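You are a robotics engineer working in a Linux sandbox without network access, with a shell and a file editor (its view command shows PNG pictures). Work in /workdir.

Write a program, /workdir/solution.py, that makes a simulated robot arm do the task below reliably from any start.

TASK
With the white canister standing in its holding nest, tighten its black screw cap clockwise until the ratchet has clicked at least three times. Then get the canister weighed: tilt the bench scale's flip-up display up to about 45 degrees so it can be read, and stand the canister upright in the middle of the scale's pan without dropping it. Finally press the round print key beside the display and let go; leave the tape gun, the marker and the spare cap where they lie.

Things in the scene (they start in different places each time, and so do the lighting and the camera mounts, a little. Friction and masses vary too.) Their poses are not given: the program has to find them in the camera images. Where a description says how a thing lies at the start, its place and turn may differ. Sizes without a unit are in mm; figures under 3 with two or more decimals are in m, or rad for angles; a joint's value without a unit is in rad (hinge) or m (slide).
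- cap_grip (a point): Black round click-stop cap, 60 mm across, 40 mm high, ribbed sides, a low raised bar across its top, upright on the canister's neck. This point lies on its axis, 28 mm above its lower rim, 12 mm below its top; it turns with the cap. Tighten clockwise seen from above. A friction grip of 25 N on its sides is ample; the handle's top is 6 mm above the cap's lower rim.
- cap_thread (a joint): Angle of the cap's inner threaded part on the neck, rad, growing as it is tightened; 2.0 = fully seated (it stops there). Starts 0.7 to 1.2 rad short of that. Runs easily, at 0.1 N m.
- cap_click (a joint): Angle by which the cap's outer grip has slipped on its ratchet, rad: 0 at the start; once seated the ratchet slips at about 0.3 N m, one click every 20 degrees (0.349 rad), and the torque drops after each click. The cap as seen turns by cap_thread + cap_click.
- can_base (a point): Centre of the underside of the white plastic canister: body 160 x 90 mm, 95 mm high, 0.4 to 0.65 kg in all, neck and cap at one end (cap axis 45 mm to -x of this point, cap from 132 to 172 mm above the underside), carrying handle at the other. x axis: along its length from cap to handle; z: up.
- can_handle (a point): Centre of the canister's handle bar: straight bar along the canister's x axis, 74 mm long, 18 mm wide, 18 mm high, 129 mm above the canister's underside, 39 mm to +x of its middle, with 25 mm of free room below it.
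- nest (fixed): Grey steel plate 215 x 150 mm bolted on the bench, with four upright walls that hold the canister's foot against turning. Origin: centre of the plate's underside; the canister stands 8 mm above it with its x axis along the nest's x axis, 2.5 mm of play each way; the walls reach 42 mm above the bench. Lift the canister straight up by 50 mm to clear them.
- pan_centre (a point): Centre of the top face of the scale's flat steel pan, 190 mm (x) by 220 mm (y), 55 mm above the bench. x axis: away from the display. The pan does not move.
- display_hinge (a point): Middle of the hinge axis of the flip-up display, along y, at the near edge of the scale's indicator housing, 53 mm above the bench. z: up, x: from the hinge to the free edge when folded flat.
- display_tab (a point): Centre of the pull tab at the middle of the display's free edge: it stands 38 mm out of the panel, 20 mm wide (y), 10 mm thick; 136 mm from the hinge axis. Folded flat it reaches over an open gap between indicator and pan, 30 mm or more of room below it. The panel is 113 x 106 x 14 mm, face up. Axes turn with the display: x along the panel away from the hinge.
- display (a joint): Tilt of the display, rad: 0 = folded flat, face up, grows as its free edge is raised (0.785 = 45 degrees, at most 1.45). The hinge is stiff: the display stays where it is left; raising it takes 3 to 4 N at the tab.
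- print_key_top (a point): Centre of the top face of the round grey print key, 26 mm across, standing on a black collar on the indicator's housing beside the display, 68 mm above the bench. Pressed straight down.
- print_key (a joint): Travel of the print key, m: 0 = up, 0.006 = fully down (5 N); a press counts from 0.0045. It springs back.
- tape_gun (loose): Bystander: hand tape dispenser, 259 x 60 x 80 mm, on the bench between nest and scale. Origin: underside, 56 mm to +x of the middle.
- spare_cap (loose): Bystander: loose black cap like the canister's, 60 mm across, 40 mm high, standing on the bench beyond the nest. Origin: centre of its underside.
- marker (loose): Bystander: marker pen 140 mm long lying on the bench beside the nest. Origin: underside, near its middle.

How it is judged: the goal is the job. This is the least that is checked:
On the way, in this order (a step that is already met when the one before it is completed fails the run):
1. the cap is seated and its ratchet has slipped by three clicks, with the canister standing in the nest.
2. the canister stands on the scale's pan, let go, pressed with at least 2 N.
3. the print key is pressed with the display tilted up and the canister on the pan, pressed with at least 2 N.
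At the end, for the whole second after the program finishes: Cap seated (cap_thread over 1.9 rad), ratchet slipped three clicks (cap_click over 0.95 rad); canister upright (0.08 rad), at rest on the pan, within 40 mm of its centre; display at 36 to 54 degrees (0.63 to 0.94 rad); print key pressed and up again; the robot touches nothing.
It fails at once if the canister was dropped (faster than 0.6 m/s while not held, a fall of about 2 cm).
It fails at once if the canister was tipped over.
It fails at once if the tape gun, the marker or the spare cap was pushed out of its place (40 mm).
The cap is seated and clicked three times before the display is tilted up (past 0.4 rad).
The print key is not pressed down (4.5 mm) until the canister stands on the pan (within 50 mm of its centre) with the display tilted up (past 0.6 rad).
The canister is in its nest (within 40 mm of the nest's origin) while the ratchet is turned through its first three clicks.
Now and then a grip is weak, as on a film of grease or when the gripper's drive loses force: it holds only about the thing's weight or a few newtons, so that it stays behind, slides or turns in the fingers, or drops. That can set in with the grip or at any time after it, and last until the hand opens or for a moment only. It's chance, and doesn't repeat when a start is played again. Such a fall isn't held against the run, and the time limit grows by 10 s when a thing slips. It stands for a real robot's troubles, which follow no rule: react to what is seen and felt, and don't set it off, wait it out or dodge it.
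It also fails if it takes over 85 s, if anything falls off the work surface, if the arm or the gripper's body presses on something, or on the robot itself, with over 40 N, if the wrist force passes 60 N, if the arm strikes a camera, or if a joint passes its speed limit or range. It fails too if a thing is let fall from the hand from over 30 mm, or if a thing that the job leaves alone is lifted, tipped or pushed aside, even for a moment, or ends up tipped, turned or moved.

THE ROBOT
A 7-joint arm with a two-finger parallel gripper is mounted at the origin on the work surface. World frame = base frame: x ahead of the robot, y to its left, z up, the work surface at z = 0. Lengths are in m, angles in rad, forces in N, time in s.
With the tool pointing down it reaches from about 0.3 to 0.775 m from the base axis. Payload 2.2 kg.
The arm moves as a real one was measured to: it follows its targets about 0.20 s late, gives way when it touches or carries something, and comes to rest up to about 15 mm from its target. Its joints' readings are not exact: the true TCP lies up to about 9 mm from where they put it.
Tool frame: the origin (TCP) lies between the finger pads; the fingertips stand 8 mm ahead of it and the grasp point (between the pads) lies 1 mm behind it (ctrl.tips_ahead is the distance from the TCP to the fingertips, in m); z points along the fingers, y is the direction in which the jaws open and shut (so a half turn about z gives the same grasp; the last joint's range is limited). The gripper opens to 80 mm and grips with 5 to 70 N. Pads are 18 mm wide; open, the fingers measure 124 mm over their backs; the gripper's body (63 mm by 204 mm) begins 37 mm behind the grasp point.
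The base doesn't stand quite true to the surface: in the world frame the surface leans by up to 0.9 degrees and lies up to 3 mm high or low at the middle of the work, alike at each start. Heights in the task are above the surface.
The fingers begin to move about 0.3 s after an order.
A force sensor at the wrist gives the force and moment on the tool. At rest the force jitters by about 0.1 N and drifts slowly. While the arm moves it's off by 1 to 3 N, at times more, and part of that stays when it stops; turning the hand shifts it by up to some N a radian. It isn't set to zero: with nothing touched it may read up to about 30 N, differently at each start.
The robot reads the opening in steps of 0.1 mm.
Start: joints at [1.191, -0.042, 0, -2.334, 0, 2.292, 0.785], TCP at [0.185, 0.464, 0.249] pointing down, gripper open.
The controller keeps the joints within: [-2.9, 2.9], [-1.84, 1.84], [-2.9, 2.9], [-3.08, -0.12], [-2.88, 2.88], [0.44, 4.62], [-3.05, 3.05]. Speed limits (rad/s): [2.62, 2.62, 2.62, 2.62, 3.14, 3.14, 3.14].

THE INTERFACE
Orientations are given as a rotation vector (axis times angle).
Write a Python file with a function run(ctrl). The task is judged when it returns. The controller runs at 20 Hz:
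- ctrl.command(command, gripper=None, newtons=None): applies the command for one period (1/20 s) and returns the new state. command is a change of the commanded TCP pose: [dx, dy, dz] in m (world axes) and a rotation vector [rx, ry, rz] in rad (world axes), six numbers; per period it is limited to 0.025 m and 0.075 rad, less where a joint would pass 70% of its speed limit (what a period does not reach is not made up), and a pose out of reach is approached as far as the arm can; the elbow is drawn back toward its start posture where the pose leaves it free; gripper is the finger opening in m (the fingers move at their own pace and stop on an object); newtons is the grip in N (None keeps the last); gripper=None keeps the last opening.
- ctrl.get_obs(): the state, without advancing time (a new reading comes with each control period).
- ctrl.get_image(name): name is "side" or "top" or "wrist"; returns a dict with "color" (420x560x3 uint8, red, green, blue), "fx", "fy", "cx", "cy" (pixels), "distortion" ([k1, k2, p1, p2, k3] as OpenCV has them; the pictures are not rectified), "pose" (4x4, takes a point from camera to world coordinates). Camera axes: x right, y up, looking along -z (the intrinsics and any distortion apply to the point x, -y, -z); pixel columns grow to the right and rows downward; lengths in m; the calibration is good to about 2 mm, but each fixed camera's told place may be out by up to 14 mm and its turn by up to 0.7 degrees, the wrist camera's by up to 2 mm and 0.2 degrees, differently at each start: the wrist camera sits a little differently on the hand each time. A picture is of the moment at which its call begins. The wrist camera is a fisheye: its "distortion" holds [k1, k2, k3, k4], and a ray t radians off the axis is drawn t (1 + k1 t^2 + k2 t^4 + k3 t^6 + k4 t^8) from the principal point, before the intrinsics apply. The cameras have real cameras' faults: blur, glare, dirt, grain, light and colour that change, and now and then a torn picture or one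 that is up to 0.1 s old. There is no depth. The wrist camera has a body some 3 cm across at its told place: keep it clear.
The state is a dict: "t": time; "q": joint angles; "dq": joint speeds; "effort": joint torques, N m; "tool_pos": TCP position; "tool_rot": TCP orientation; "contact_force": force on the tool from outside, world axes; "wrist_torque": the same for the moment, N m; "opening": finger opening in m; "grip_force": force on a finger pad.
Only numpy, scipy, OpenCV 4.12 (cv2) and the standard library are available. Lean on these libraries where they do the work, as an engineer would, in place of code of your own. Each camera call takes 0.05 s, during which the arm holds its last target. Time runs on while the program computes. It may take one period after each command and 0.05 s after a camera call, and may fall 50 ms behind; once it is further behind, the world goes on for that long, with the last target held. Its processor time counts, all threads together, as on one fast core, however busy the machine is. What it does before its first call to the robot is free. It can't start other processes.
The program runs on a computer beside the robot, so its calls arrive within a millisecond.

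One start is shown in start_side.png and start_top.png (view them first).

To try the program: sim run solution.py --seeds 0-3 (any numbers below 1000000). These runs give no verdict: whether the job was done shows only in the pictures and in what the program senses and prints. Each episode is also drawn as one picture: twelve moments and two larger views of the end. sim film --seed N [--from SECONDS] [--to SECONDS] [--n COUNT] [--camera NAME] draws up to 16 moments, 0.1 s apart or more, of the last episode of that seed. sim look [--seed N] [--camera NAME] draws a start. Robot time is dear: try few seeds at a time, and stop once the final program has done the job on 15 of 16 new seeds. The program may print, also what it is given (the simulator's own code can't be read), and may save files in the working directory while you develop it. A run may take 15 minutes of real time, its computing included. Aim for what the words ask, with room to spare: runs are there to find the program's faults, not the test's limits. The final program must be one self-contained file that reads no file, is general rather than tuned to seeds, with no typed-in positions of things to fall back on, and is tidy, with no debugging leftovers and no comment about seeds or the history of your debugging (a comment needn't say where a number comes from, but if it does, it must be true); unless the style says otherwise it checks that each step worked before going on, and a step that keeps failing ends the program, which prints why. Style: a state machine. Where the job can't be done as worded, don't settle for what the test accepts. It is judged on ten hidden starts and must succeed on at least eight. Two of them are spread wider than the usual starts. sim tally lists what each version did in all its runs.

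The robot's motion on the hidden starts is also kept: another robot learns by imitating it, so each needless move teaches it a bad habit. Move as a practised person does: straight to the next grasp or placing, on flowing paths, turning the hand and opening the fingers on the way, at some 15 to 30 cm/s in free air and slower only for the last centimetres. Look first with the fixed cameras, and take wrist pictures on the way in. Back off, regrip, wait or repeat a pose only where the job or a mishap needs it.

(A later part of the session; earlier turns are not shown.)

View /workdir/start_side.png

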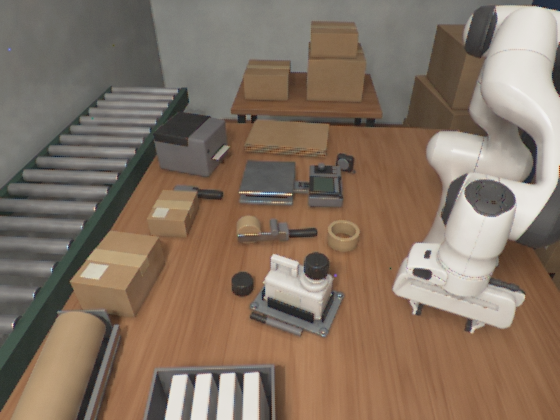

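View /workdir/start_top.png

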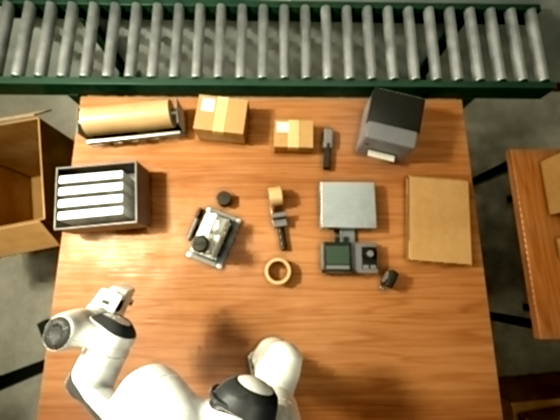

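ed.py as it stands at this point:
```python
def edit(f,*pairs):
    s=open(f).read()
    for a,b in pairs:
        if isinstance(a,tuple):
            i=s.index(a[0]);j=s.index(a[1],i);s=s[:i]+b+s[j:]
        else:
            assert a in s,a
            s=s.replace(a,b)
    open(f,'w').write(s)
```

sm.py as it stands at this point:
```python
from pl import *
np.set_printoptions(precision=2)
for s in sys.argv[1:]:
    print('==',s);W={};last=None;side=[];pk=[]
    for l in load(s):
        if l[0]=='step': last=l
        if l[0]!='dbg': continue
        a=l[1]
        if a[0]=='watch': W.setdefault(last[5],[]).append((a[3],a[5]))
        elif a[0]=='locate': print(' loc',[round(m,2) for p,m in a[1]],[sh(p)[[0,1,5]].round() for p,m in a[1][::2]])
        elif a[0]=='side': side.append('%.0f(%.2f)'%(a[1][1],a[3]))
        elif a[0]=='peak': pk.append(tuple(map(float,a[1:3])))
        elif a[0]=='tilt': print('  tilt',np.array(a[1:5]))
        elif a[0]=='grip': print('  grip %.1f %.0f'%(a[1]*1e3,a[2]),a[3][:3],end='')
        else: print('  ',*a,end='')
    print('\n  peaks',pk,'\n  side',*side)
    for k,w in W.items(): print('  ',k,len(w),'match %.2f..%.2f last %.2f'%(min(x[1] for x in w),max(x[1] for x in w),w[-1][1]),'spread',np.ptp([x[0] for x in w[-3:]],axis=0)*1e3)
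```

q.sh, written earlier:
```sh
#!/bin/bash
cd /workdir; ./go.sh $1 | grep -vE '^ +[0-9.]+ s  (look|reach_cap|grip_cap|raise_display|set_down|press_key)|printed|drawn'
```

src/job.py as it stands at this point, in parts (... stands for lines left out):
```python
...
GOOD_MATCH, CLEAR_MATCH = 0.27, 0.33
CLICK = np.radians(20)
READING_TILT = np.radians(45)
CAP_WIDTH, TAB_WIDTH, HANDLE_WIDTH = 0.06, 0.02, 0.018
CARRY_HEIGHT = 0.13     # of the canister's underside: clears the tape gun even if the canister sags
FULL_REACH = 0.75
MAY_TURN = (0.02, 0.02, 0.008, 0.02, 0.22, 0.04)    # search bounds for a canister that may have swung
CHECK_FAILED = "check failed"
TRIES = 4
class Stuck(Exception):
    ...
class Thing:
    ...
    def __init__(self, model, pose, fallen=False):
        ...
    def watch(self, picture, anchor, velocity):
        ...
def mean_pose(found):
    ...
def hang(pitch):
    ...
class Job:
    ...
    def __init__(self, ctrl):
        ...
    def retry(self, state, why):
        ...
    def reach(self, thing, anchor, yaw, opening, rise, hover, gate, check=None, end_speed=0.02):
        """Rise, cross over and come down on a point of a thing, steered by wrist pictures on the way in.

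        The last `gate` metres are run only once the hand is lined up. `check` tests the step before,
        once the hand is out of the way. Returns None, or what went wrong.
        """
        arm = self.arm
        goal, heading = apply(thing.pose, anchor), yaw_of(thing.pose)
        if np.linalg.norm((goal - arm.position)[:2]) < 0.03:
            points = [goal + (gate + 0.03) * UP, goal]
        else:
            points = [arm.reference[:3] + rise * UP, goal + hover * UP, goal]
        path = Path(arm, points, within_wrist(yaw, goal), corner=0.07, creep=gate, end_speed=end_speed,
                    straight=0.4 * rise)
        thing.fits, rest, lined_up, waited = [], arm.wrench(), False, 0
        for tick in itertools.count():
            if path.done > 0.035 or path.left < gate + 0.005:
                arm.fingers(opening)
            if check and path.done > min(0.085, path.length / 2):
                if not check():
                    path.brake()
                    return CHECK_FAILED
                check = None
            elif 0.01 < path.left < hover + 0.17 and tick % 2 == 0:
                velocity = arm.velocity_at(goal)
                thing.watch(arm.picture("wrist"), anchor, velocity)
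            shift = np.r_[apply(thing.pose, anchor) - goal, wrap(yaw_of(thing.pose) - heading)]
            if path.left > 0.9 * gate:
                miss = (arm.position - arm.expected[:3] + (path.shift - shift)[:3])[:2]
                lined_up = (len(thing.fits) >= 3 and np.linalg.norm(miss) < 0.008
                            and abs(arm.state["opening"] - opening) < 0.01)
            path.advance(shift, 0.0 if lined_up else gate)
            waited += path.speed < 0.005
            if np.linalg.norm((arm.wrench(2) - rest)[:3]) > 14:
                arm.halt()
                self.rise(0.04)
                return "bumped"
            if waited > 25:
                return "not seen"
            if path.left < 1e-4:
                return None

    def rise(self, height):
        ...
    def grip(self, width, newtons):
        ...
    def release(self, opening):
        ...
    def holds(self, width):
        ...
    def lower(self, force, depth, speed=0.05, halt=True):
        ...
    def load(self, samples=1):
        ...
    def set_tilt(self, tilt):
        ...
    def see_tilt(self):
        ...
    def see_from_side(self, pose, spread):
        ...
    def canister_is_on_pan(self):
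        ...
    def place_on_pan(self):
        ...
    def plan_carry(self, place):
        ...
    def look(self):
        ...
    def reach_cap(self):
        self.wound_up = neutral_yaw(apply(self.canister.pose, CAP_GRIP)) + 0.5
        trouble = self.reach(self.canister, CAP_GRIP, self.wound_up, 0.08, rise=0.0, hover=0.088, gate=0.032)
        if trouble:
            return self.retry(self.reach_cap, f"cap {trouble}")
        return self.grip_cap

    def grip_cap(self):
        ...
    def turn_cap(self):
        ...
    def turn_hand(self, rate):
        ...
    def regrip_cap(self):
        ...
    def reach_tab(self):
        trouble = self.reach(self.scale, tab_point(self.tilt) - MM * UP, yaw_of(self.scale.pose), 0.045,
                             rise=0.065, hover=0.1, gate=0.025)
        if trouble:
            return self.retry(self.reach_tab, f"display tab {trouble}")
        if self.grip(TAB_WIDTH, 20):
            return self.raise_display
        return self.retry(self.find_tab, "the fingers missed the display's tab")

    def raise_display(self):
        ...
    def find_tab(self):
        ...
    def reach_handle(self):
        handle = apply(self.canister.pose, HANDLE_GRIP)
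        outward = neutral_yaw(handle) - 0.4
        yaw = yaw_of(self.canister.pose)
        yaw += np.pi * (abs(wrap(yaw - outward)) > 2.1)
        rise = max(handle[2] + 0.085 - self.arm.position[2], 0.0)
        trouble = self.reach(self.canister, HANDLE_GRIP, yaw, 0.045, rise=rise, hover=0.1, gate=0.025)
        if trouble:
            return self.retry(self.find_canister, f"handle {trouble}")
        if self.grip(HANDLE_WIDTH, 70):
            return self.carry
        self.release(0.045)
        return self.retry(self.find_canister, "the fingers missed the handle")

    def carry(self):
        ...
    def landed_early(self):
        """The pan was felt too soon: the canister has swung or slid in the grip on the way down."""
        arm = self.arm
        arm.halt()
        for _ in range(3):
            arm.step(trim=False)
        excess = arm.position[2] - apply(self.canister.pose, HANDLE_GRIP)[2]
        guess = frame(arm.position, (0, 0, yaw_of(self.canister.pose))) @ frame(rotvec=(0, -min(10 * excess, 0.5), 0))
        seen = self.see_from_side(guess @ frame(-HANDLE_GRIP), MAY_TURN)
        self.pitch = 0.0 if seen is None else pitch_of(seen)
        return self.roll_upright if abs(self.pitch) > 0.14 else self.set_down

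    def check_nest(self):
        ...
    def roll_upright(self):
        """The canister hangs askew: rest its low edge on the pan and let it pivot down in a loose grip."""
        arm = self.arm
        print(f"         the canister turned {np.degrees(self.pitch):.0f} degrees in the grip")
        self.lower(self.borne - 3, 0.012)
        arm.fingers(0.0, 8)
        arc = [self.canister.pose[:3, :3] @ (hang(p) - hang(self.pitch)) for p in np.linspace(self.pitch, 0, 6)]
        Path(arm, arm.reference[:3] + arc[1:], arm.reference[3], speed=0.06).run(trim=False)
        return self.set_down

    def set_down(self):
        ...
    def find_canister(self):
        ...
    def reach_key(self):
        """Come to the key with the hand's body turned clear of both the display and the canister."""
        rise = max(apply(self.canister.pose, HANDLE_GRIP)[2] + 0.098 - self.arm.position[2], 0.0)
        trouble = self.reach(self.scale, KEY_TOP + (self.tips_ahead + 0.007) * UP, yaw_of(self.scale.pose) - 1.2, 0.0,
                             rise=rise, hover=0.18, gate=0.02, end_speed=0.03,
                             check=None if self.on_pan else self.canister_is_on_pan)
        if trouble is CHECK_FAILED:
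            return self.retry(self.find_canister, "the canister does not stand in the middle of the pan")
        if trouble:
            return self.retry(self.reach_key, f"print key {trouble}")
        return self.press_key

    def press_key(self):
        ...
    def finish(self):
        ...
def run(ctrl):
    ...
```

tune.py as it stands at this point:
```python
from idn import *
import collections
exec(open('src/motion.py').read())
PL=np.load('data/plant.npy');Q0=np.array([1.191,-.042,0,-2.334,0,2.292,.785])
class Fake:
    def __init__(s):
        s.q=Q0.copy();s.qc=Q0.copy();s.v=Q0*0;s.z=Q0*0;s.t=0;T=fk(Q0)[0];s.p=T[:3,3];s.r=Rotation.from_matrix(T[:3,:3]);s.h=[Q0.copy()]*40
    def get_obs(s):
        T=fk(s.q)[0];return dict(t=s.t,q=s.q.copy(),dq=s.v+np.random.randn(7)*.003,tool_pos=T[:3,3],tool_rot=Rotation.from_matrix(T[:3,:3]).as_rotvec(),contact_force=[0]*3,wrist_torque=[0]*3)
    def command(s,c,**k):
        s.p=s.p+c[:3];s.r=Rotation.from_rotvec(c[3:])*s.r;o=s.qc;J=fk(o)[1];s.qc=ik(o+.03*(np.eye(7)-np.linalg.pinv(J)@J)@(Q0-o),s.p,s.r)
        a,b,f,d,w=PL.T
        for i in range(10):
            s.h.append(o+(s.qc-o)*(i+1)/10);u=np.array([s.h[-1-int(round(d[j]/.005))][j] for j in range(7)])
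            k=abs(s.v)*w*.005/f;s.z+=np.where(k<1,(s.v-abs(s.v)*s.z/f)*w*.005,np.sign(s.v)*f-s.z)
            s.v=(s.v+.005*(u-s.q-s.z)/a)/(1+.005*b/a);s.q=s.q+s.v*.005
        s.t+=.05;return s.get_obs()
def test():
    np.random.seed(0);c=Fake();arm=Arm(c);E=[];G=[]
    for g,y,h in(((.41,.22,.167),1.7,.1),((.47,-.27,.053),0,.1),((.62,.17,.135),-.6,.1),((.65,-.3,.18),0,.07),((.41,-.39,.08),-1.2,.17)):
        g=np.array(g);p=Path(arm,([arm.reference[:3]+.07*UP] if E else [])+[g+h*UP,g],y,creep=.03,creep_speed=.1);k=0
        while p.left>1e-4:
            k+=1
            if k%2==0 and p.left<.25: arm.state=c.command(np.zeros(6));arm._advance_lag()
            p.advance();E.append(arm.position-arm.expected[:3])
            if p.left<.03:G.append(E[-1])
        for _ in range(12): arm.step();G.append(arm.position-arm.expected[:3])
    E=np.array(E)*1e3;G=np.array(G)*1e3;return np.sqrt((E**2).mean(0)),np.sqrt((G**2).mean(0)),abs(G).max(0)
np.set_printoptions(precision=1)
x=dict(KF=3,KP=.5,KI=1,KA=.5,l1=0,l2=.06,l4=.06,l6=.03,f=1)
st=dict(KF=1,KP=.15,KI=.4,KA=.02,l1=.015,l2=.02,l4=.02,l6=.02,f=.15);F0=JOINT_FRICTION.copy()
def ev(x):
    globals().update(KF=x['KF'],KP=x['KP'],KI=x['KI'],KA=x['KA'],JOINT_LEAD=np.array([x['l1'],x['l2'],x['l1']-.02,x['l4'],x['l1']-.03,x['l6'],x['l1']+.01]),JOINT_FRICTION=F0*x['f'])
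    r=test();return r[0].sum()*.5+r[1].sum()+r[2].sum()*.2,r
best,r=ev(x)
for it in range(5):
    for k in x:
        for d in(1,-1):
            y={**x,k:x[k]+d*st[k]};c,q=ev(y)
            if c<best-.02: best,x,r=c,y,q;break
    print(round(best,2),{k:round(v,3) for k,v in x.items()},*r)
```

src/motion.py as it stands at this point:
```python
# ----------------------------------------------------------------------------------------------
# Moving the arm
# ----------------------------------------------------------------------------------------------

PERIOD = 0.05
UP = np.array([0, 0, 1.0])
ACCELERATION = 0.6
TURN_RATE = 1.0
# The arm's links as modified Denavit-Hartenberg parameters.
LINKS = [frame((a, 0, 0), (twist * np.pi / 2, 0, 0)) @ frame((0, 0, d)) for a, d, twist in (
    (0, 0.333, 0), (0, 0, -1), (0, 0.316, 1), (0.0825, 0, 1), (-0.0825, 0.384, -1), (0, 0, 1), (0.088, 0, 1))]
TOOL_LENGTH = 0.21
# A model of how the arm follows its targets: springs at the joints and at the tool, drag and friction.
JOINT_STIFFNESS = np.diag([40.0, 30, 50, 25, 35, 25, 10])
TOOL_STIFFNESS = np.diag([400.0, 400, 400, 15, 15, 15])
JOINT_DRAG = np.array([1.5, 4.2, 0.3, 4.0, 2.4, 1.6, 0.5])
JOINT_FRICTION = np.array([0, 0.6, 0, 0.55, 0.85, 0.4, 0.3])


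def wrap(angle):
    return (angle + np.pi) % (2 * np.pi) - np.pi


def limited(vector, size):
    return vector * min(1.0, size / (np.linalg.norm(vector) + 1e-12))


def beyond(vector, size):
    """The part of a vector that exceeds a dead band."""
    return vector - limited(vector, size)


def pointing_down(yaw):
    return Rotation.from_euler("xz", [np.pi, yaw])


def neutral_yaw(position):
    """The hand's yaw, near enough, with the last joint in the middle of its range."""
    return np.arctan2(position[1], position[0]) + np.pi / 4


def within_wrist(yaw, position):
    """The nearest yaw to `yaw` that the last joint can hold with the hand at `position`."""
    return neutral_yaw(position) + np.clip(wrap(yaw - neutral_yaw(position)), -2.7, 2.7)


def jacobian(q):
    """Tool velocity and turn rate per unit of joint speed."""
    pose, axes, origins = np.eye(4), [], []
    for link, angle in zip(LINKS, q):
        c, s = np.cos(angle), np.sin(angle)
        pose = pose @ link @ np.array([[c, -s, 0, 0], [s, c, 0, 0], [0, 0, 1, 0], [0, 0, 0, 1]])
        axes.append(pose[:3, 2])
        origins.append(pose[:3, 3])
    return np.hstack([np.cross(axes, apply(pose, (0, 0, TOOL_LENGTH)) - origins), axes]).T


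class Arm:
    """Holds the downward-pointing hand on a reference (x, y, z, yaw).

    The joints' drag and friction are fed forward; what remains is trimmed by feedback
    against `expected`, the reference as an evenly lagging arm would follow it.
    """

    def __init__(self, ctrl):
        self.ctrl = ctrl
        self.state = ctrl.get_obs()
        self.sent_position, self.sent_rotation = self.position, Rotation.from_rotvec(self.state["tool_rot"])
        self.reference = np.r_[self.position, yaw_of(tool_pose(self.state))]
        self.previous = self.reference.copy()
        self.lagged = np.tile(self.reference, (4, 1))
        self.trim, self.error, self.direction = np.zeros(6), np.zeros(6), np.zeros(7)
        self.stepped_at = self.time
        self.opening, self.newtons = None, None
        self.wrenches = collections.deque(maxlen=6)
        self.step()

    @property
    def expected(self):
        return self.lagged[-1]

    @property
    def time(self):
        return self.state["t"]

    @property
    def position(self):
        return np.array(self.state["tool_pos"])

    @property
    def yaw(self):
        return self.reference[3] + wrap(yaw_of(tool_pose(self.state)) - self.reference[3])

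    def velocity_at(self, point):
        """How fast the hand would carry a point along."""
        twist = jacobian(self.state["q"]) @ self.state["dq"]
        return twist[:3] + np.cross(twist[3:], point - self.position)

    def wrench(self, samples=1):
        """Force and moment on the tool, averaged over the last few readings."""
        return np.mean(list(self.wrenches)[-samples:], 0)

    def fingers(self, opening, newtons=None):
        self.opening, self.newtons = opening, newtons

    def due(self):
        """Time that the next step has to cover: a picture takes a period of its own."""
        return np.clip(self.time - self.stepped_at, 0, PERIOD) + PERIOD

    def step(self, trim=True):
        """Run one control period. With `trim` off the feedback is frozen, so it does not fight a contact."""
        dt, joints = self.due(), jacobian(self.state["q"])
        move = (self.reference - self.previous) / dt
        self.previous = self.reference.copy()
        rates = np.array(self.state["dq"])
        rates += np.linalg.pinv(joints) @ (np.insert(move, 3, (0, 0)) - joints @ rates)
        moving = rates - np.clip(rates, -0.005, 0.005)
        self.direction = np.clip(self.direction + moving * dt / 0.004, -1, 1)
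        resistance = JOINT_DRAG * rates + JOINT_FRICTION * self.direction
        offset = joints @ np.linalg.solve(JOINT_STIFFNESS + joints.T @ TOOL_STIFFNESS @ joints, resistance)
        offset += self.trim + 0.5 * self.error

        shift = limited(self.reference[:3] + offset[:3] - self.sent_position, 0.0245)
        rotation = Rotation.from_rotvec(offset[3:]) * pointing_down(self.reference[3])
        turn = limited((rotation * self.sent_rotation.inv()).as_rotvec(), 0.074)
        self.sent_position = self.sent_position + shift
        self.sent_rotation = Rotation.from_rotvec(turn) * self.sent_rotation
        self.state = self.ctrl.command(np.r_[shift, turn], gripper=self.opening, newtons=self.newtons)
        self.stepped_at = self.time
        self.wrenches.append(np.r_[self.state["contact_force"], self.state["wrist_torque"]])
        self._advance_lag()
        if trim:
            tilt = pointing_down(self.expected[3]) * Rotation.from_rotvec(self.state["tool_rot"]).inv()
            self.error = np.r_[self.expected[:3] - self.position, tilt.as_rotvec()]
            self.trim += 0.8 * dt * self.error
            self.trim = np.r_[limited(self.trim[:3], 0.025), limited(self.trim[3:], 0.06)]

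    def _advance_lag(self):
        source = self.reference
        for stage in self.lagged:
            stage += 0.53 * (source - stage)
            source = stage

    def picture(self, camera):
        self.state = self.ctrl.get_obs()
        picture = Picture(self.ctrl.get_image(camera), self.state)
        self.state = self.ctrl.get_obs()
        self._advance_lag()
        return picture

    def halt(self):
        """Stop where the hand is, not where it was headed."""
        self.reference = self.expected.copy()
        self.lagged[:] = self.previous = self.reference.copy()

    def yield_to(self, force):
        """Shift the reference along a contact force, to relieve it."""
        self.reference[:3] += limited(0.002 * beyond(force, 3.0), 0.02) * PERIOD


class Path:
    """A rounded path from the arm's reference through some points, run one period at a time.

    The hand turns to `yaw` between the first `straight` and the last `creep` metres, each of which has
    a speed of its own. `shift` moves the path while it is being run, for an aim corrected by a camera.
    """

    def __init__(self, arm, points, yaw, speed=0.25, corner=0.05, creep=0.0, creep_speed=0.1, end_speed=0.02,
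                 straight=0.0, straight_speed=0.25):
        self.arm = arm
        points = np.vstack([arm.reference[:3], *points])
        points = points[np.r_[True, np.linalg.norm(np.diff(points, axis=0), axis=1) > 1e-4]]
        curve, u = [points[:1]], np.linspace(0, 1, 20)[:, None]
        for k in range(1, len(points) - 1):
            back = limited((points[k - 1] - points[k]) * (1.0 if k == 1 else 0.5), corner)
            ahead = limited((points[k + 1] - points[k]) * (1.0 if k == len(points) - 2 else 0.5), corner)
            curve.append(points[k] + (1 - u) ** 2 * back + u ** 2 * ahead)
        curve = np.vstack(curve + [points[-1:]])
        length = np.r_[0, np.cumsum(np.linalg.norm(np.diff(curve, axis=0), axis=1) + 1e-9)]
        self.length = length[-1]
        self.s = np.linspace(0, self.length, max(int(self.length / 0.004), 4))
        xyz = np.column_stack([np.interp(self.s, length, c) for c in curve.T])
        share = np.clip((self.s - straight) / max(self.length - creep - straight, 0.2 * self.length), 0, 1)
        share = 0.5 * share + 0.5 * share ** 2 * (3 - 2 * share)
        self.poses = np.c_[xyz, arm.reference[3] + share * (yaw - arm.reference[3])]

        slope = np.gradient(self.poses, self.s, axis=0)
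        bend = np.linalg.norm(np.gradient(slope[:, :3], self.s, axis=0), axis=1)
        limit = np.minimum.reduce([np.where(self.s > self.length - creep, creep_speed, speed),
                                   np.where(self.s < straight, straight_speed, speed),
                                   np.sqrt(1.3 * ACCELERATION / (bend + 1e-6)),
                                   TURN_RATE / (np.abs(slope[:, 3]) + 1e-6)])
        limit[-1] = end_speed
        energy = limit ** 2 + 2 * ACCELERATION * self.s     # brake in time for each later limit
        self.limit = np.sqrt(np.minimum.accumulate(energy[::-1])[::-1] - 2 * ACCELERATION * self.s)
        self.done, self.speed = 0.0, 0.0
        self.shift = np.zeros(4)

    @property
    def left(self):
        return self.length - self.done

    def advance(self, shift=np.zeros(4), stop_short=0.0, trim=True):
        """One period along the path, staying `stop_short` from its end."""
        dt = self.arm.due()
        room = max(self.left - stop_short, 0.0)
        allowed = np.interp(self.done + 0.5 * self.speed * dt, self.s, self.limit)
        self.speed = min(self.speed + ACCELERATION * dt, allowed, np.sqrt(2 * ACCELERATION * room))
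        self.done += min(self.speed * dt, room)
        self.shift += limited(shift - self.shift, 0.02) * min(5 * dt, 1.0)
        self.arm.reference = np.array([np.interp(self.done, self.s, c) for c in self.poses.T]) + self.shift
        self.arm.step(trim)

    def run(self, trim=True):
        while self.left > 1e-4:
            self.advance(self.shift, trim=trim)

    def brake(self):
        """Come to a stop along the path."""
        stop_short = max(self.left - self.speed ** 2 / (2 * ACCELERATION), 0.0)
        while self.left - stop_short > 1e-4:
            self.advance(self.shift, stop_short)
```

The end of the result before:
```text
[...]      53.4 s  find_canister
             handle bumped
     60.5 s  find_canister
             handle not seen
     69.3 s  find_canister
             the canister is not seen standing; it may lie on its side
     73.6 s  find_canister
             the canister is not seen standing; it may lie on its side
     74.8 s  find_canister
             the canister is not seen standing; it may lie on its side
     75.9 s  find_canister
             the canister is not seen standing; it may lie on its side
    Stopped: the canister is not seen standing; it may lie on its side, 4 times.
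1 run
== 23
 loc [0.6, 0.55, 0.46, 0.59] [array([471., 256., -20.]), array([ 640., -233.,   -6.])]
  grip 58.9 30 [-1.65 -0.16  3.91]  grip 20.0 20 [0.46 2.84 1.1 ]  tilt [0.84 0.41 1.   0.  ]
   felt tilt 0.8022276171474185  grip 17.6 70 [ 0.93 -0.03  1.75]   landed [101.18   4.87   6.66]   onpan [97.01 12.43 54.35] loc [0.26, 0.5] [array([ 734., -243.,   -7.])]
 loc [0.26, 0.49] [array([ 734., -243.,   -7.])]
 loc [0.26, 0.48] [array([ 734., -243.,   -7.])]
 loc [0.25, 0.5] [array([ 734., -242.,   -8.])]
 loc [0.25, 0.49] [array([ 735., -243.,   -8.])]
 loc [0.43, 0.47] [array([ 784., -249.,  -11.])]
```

```bash
cd /workdir; sim film --seed 23 --from 17.2 --to 22 --n 8; python3 pl.py 23 16.5 31 | cut -c1-140; ls -t pics | head -2
```

View /tmp/a.png

View /workdir/pics/part_3_23.png

```text
picture: /workdir/pics/part_3_23.png
16.68 side [ -0.   -1.9 -14.9] [532.8  76.2 127.6] 0.37
16.88 side [  0.1  -7.1 -13.6] [565.7  25.  126.9] 0.35
17.08 side [ -0.1  -4.7 -12.1] [576.4 -13.7 125.3] 0.45
17.28 side [  0.   -2.7 -11.5] [584.6 -49.3 127.2] 0.44
17.48 side [  0.1  -1.  -10.1] [594.7 -86.7 127. ] 0.39
17.68 side [  0.   -8.7 -10. ] [ 622.1 -114.5  121.9] 0.33
17.68 side [  0.1  -8.  -10. ] [ 620.6 -112.5  120.8] 0.31
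17.88 side [ 0.   2.6 -8.9] [ 614.9 -145.8  125.1] 0.17
17.88 side [  0.  -22.1  -9.3] [ 674.9 -152.7  121.3] 0.22
18.08 side [-0.  -0.7 -8.3] [ 615.3 -188.1  113.1] 0.08
18.08 side [  0.1 -25.1  -8.5] [ 696.2 -183.7  112.3] 0.31
18.38 side [ -0.1 -44.4  -7.3] [ 739.1 -230.3  117.7] 0.48
20.58 landed [101.2   4.9   6.7]
21.58 side [ 0.  -0.2 -6.2] [ 741.8 -223.4   54.7] 0.47
21.58 onpan [97.  12.4 54.4]
[(array([ 733.5, -243.1,   54.9,   -2.9,    1.6,   -7.3]), 0.26), (array([ 743.5, -232.8,   49.6,   -0.3,   -0.2,   -6.2]), 0.5)]
27.09 reach_handle/reach tcp- [-237.1    1.    96.2] [ 771.9 -233.8  189. ] [-3.3 -1.1 -6.3] 0.27
27.24 reach_handle/reach tcp- [-201.4    1.4   91.9] [ 772.6 -234.   191.4] [-3.2 -3.1 -6.7] 0.31
27.39 reach_handle/reach tcp- [-167.4    1.    93.2] [ 770.8 -233.3  191.2] [-2.9 -2.6 -6.8] 0.42
27.54 reach_handle/reach tcp- [-131.9    1.7   97. ] [ 767.7 -233.3  192.7] [-2.5 -3.9 -6.9] 0.43
27.69 reach_handle/reach tcp- [-106.8    2.8  104. ] [ 773.5 -233.4  189. ] [-2.4  0.5 -7.3] 0.45
27.84 reach_handle/reach tcp- [-80.7   2.3  98.9] [ 773.9 -233.3  191.5] [-2.6 -4.1 -6.9] 0.45
27.99 reach_handle/reach tcp- [-47.5  -0.5  85.1] [ 765.4 -231.5  195. ] [-3.5 -8.  -7.2] 0.46
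28.14 reach_handle/reach tcp- [-33.7   0.1  69.2] [ 769.3 -231.1  184.1] [-2.2 -3.6 -7. ] 0.58
28.29 reach_handle/reach tcp- [-29.2  -0.5  37.4] [ 770.8 -228.8  183.7] [-4.2 -1.8 -7. ] 0.61
28.44 reach_handle/reach tcp- [-27.2  -0.2  21. ] [ 770.4 -229.3  190.2] [-3.4 -1.5 -7.1] 0.65
28.59 reach_handle/reach tcp- [-22.8  -0.3  28.2] [ 770.5 -229.9  190.2] [-2.7 -1.1 -7.3] 0.64
28.74 reach_handle/reach tcp- [-20.9   1.8  30.3] [ 770.3 -230.2  190.3] [-2.4 -1.1 -7.2] 0.63
28.89 reach_handle/reach tcp- [-20.8   4.   25.5] [ 770.2 -230.2  190.2] [-2.2 -1.  -7.2] 0.62
29.04 reach_handle/reach tcp- [-20.5   4.2  21.2] [ 770.4 -230.2  190.2] [-2.1 -1.  -7.3] 0.62
29.19 reach_handle/reach tcp- [-19.8   3.8  20.8] [ 770.6 -230.5  190.7] [-2.  -1.  -7.2] 0.62
29.34 reach_handle/reach tcp- [-19.1   3.4  23.2] [ 770.2 -230.5  190.2] [-1.8 -1.  -7.2] 0.62
29.49 reach_handle/reach tcp- [-19.    3.6  23.4] [ 770.1 -230.5  190.2] [-1.8 -1.  -7.2] 0.62
29.64 reach_handle/reach tcp- [-18.8   3.9  21.9] [ 770.1 -230.6  190.2] [-1.6 -1.  -7.1] 0.61
29.79 reach_handle/reach tcp- [-18.4   3.8  20.6] [ 770.1 -230.5  190.3] [-1.6 -1.  -7.2] 0.62
29.94 reach_handle/reach tcp- [-18.4   3.5  20.5] [ 770.2 -230.5  190.3] [-1.7 -0.9 -7.2] 0.60
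30.09 reach_handle/reach tcp- [-18.4   3.6  21.1] [ 770.1 -230.7  190.1] [-1.5 -0.9 -7.2] 0.60
part_3_23.png
film_53_23.png
```

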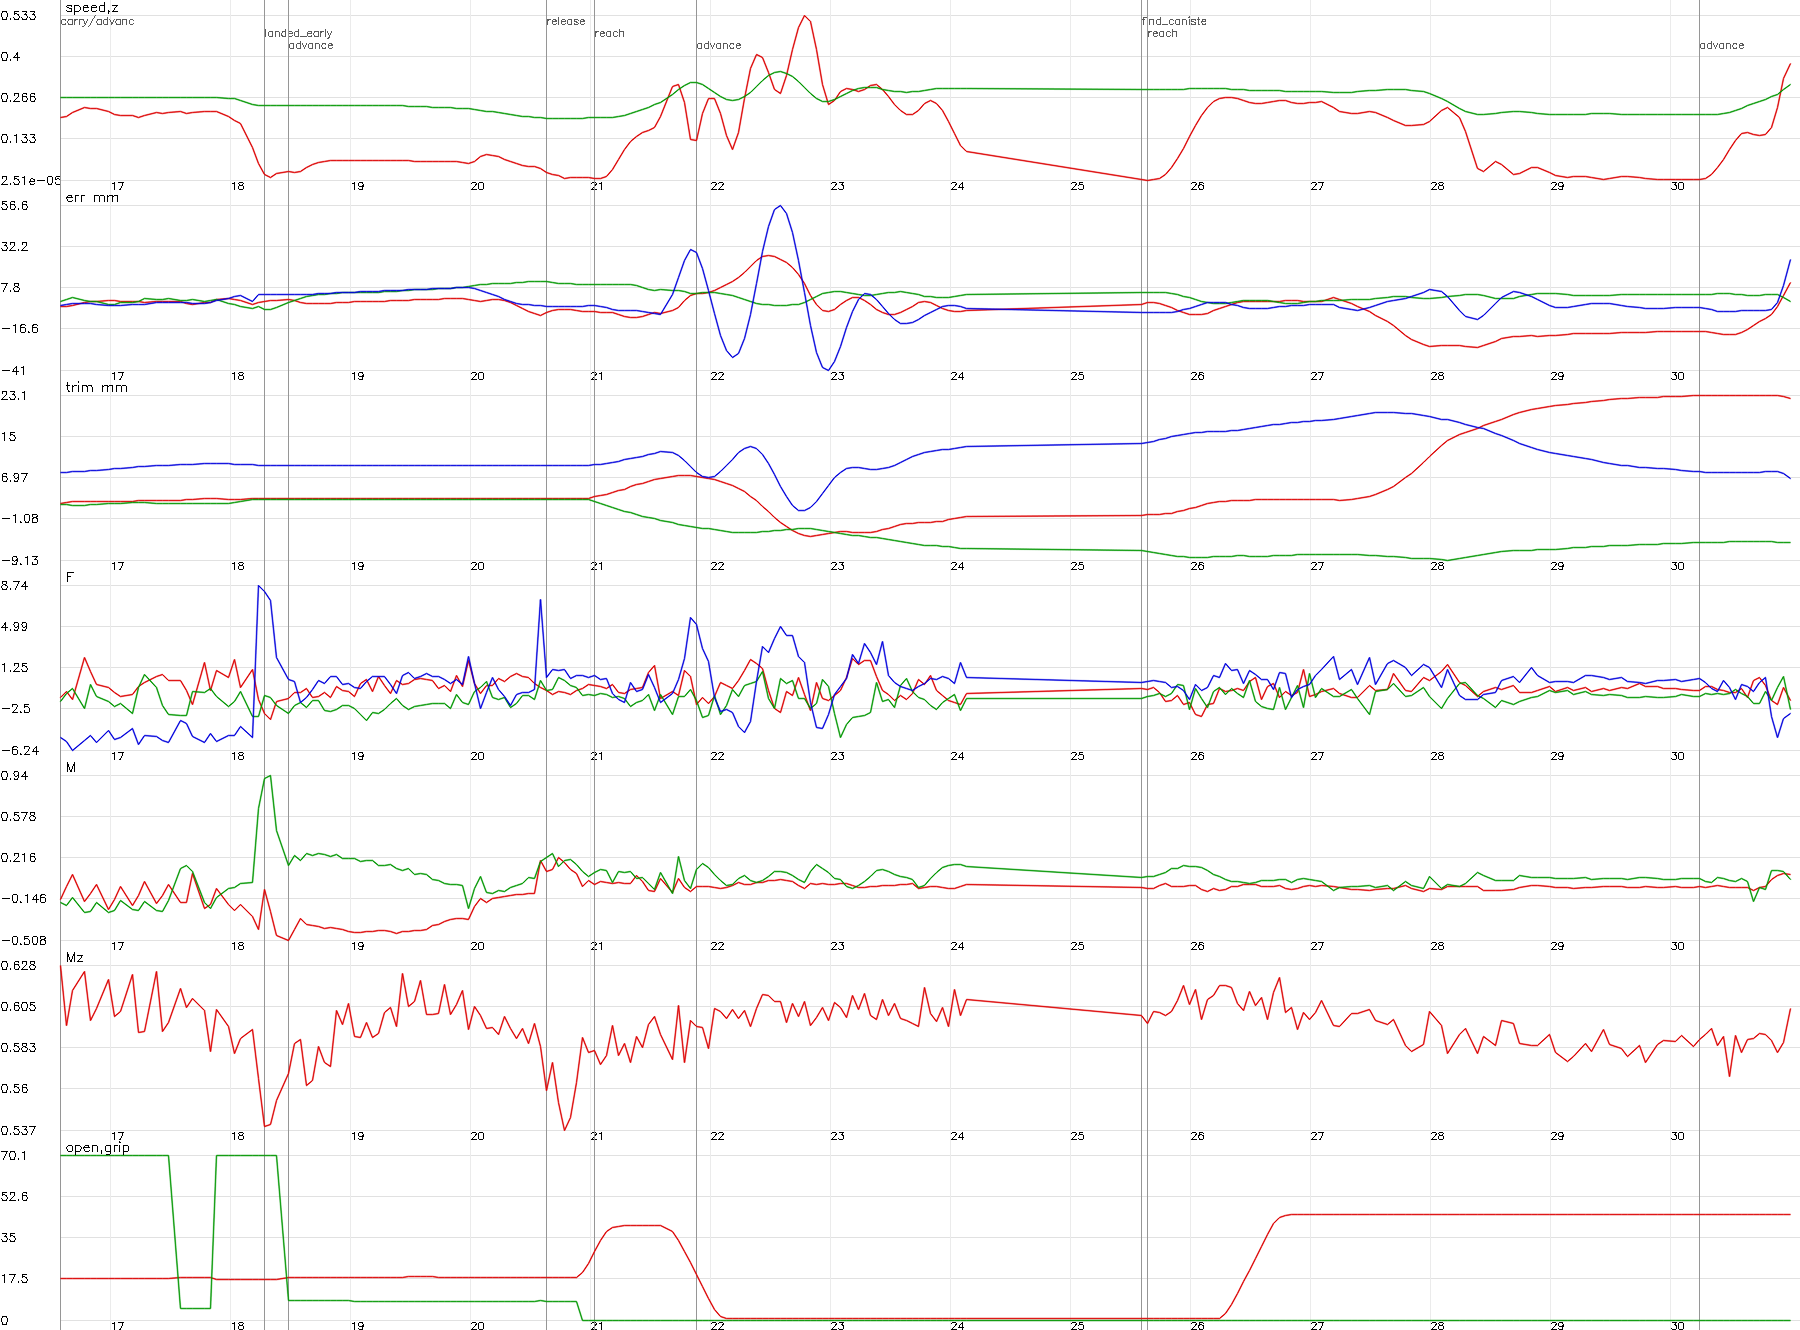

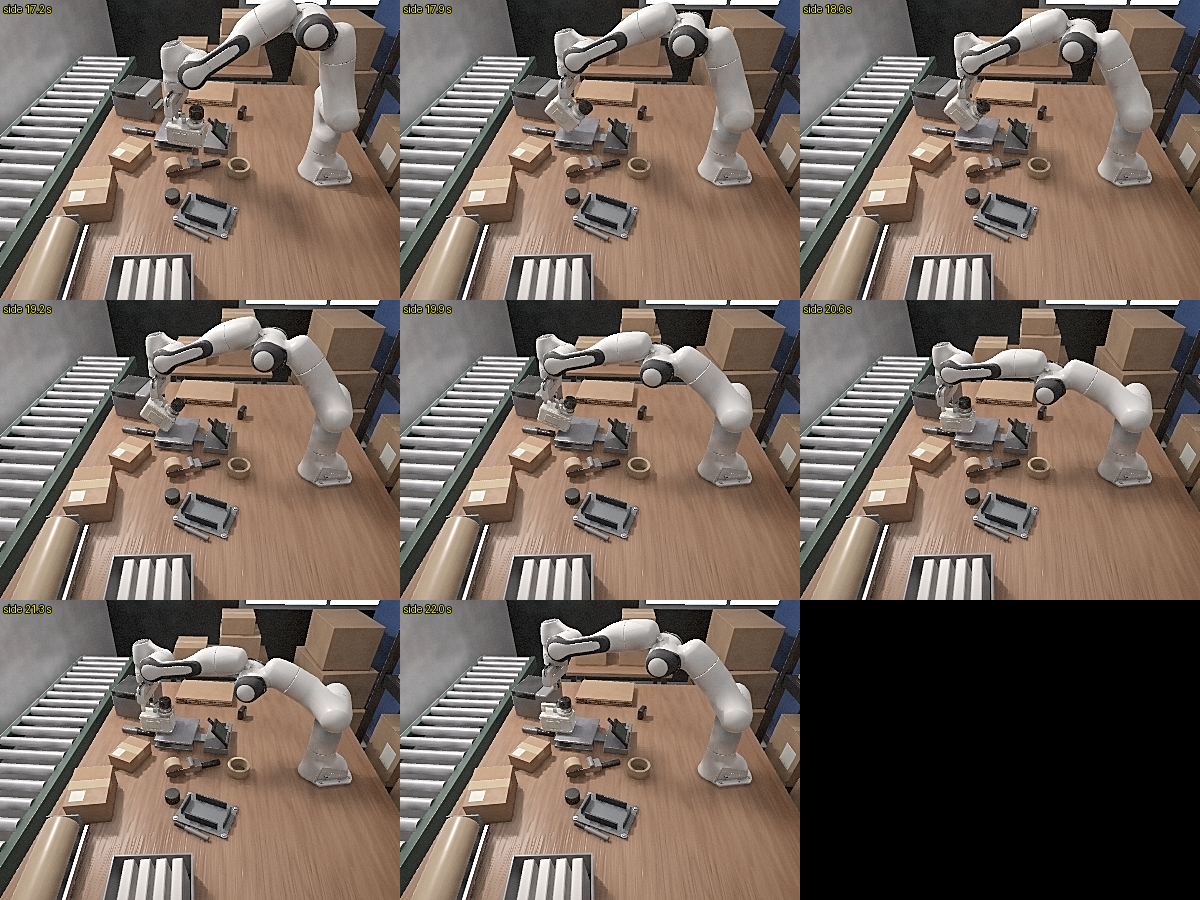

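```bash
cd /workdir; python3 - <<'E'
from ed import edit
edit('src/job.py',
('''        return self.roll_upright if abs(self.pitch) > 0.14 else self.set_down
''','''        if abs(self.pitch) < 0.14:
            return self.set_down
        here = arm.reference[:3]
        landing = apply(self.canister.pose, HANDLE_GRIP + hang(self.pitch))
        Path(arm, [here + 0.02 * UP, np.r_[landing[:2], here[2] + 0.02], np.r_[landing[:2], here[2] + 0.004]],
             arm.reference[3], speed=0.12, corner=0.015).run()
        return self.roll_upright
'''),
('"""The pan was felt too soon: the canister has swung or slid in the grip on the way down."""','"""The pan was felt too soon. If the canister has swung, bring its low edge to the right spot."""'),
("self.lower(self.borne - 3, 0.012)","self.lower(self.borne - 3, 0.02)"),
("TRIES = 4","TRIES = 3"),('return "not seen"','return "could not be lined up on"'),('return "bumped"','return "was bumped"'),
('f"cap {trouble}"','f"the cap {trouble}"'),('f"display tab {trouble}"','f"the display\'s tab {trouble}"'),('f"handle {trouble}"','f"the handle {trouble}"'),('f"print key {trouble}"','f"the print key {trouble}"'))
edit('src/motion.py',
("        rates += np.linalg.pinv(joints) @ (np.insert(move, 3, (0, 0)) - joints @ rates)\n","        missing = np.insert(move, 3, (0, 0)) - joints @ rates\n        rates += joints.T @ np.linalg.solve(joints @ joints.T + 0.002 * np.eye(6), missing)\n"),
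("        dt, joints = self.due()","        self.reference[:3] = within_reach(self.reference[:3])\n        dt, joints = self.due()"),
("def jacobian(q):",'''def within_reach(position):
    """The position, drawn in if need be so that the elbow is never quite straight."""
    above_shoulder = position[2] + TOOL_LENGTH - 0.333
    return np.r_[limited(position[:2], 0.088 + np.sqrt(0.7 ** 2 - above_shoulder ** 2)), position[2]]


def jacobian(q):'''))
E
echo "[('carry',2.65,0.4,0.0,5)]" > fault.txt; ./q.sh 23; python3 sm.py 23 | head -6; : > fault.txt; python3 pl.py 19 >/dev/null
```

View /tmp/a.png

```text
seed 23: ran (36.87 s, 6.87 s of it while the program computed)
  peaks (forces smoothed over 0.04 s; joint_speed as a share of its limit): {'wrist_N': 23.37, 'joint_speed': 0.53}
     14.9 s  carry
     18.4 s  roll_upright
             the canister turned -8 degrees in the grip
             the canister does not stand in the middle of the pan
     20.2 s  find_canister
             the canister is not seen standing; it may lie on its side
     23.3 s  find_canister
             the fingers missed the handle
     28.9 s  find_canister
             the canister is not seen standing; it may lie on its side
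     33.5 s  find_canister
             the canister is not seen standing; it may lie on its side
    Stopped: the canister is not seen standing; it may lie on its side, 3 times.
1 run
== 23
 loc [0.6, 0.55, 0.46, 0.59] [array([471., 256., -20.]), array([ 640., -233.,   -6.])]
  grip 58.9 30 [-3.38 -2.43  3.33]  grip 19.8 20 [0.61 2.53 1.24]  tilt [0.84 0.41 1.   0.  ]
   felt tilt 0.8014642282491713  grip 17.6 70 [ 1.5  -0.22  1.59]   landed [12.69  3.69 46.71]   onpan [34.94  7.26 54.82] loc [0.14, 0.56] [array([ 705., -294.,    0.])]
 loc [0.15, 0.56] [array([ 705., -295.,   -0.])]
  grip 0.4 11 [1.17 2.58 5.31] loc [0.1, 0.56] [array([ 703., -295.,   -3.])]
```

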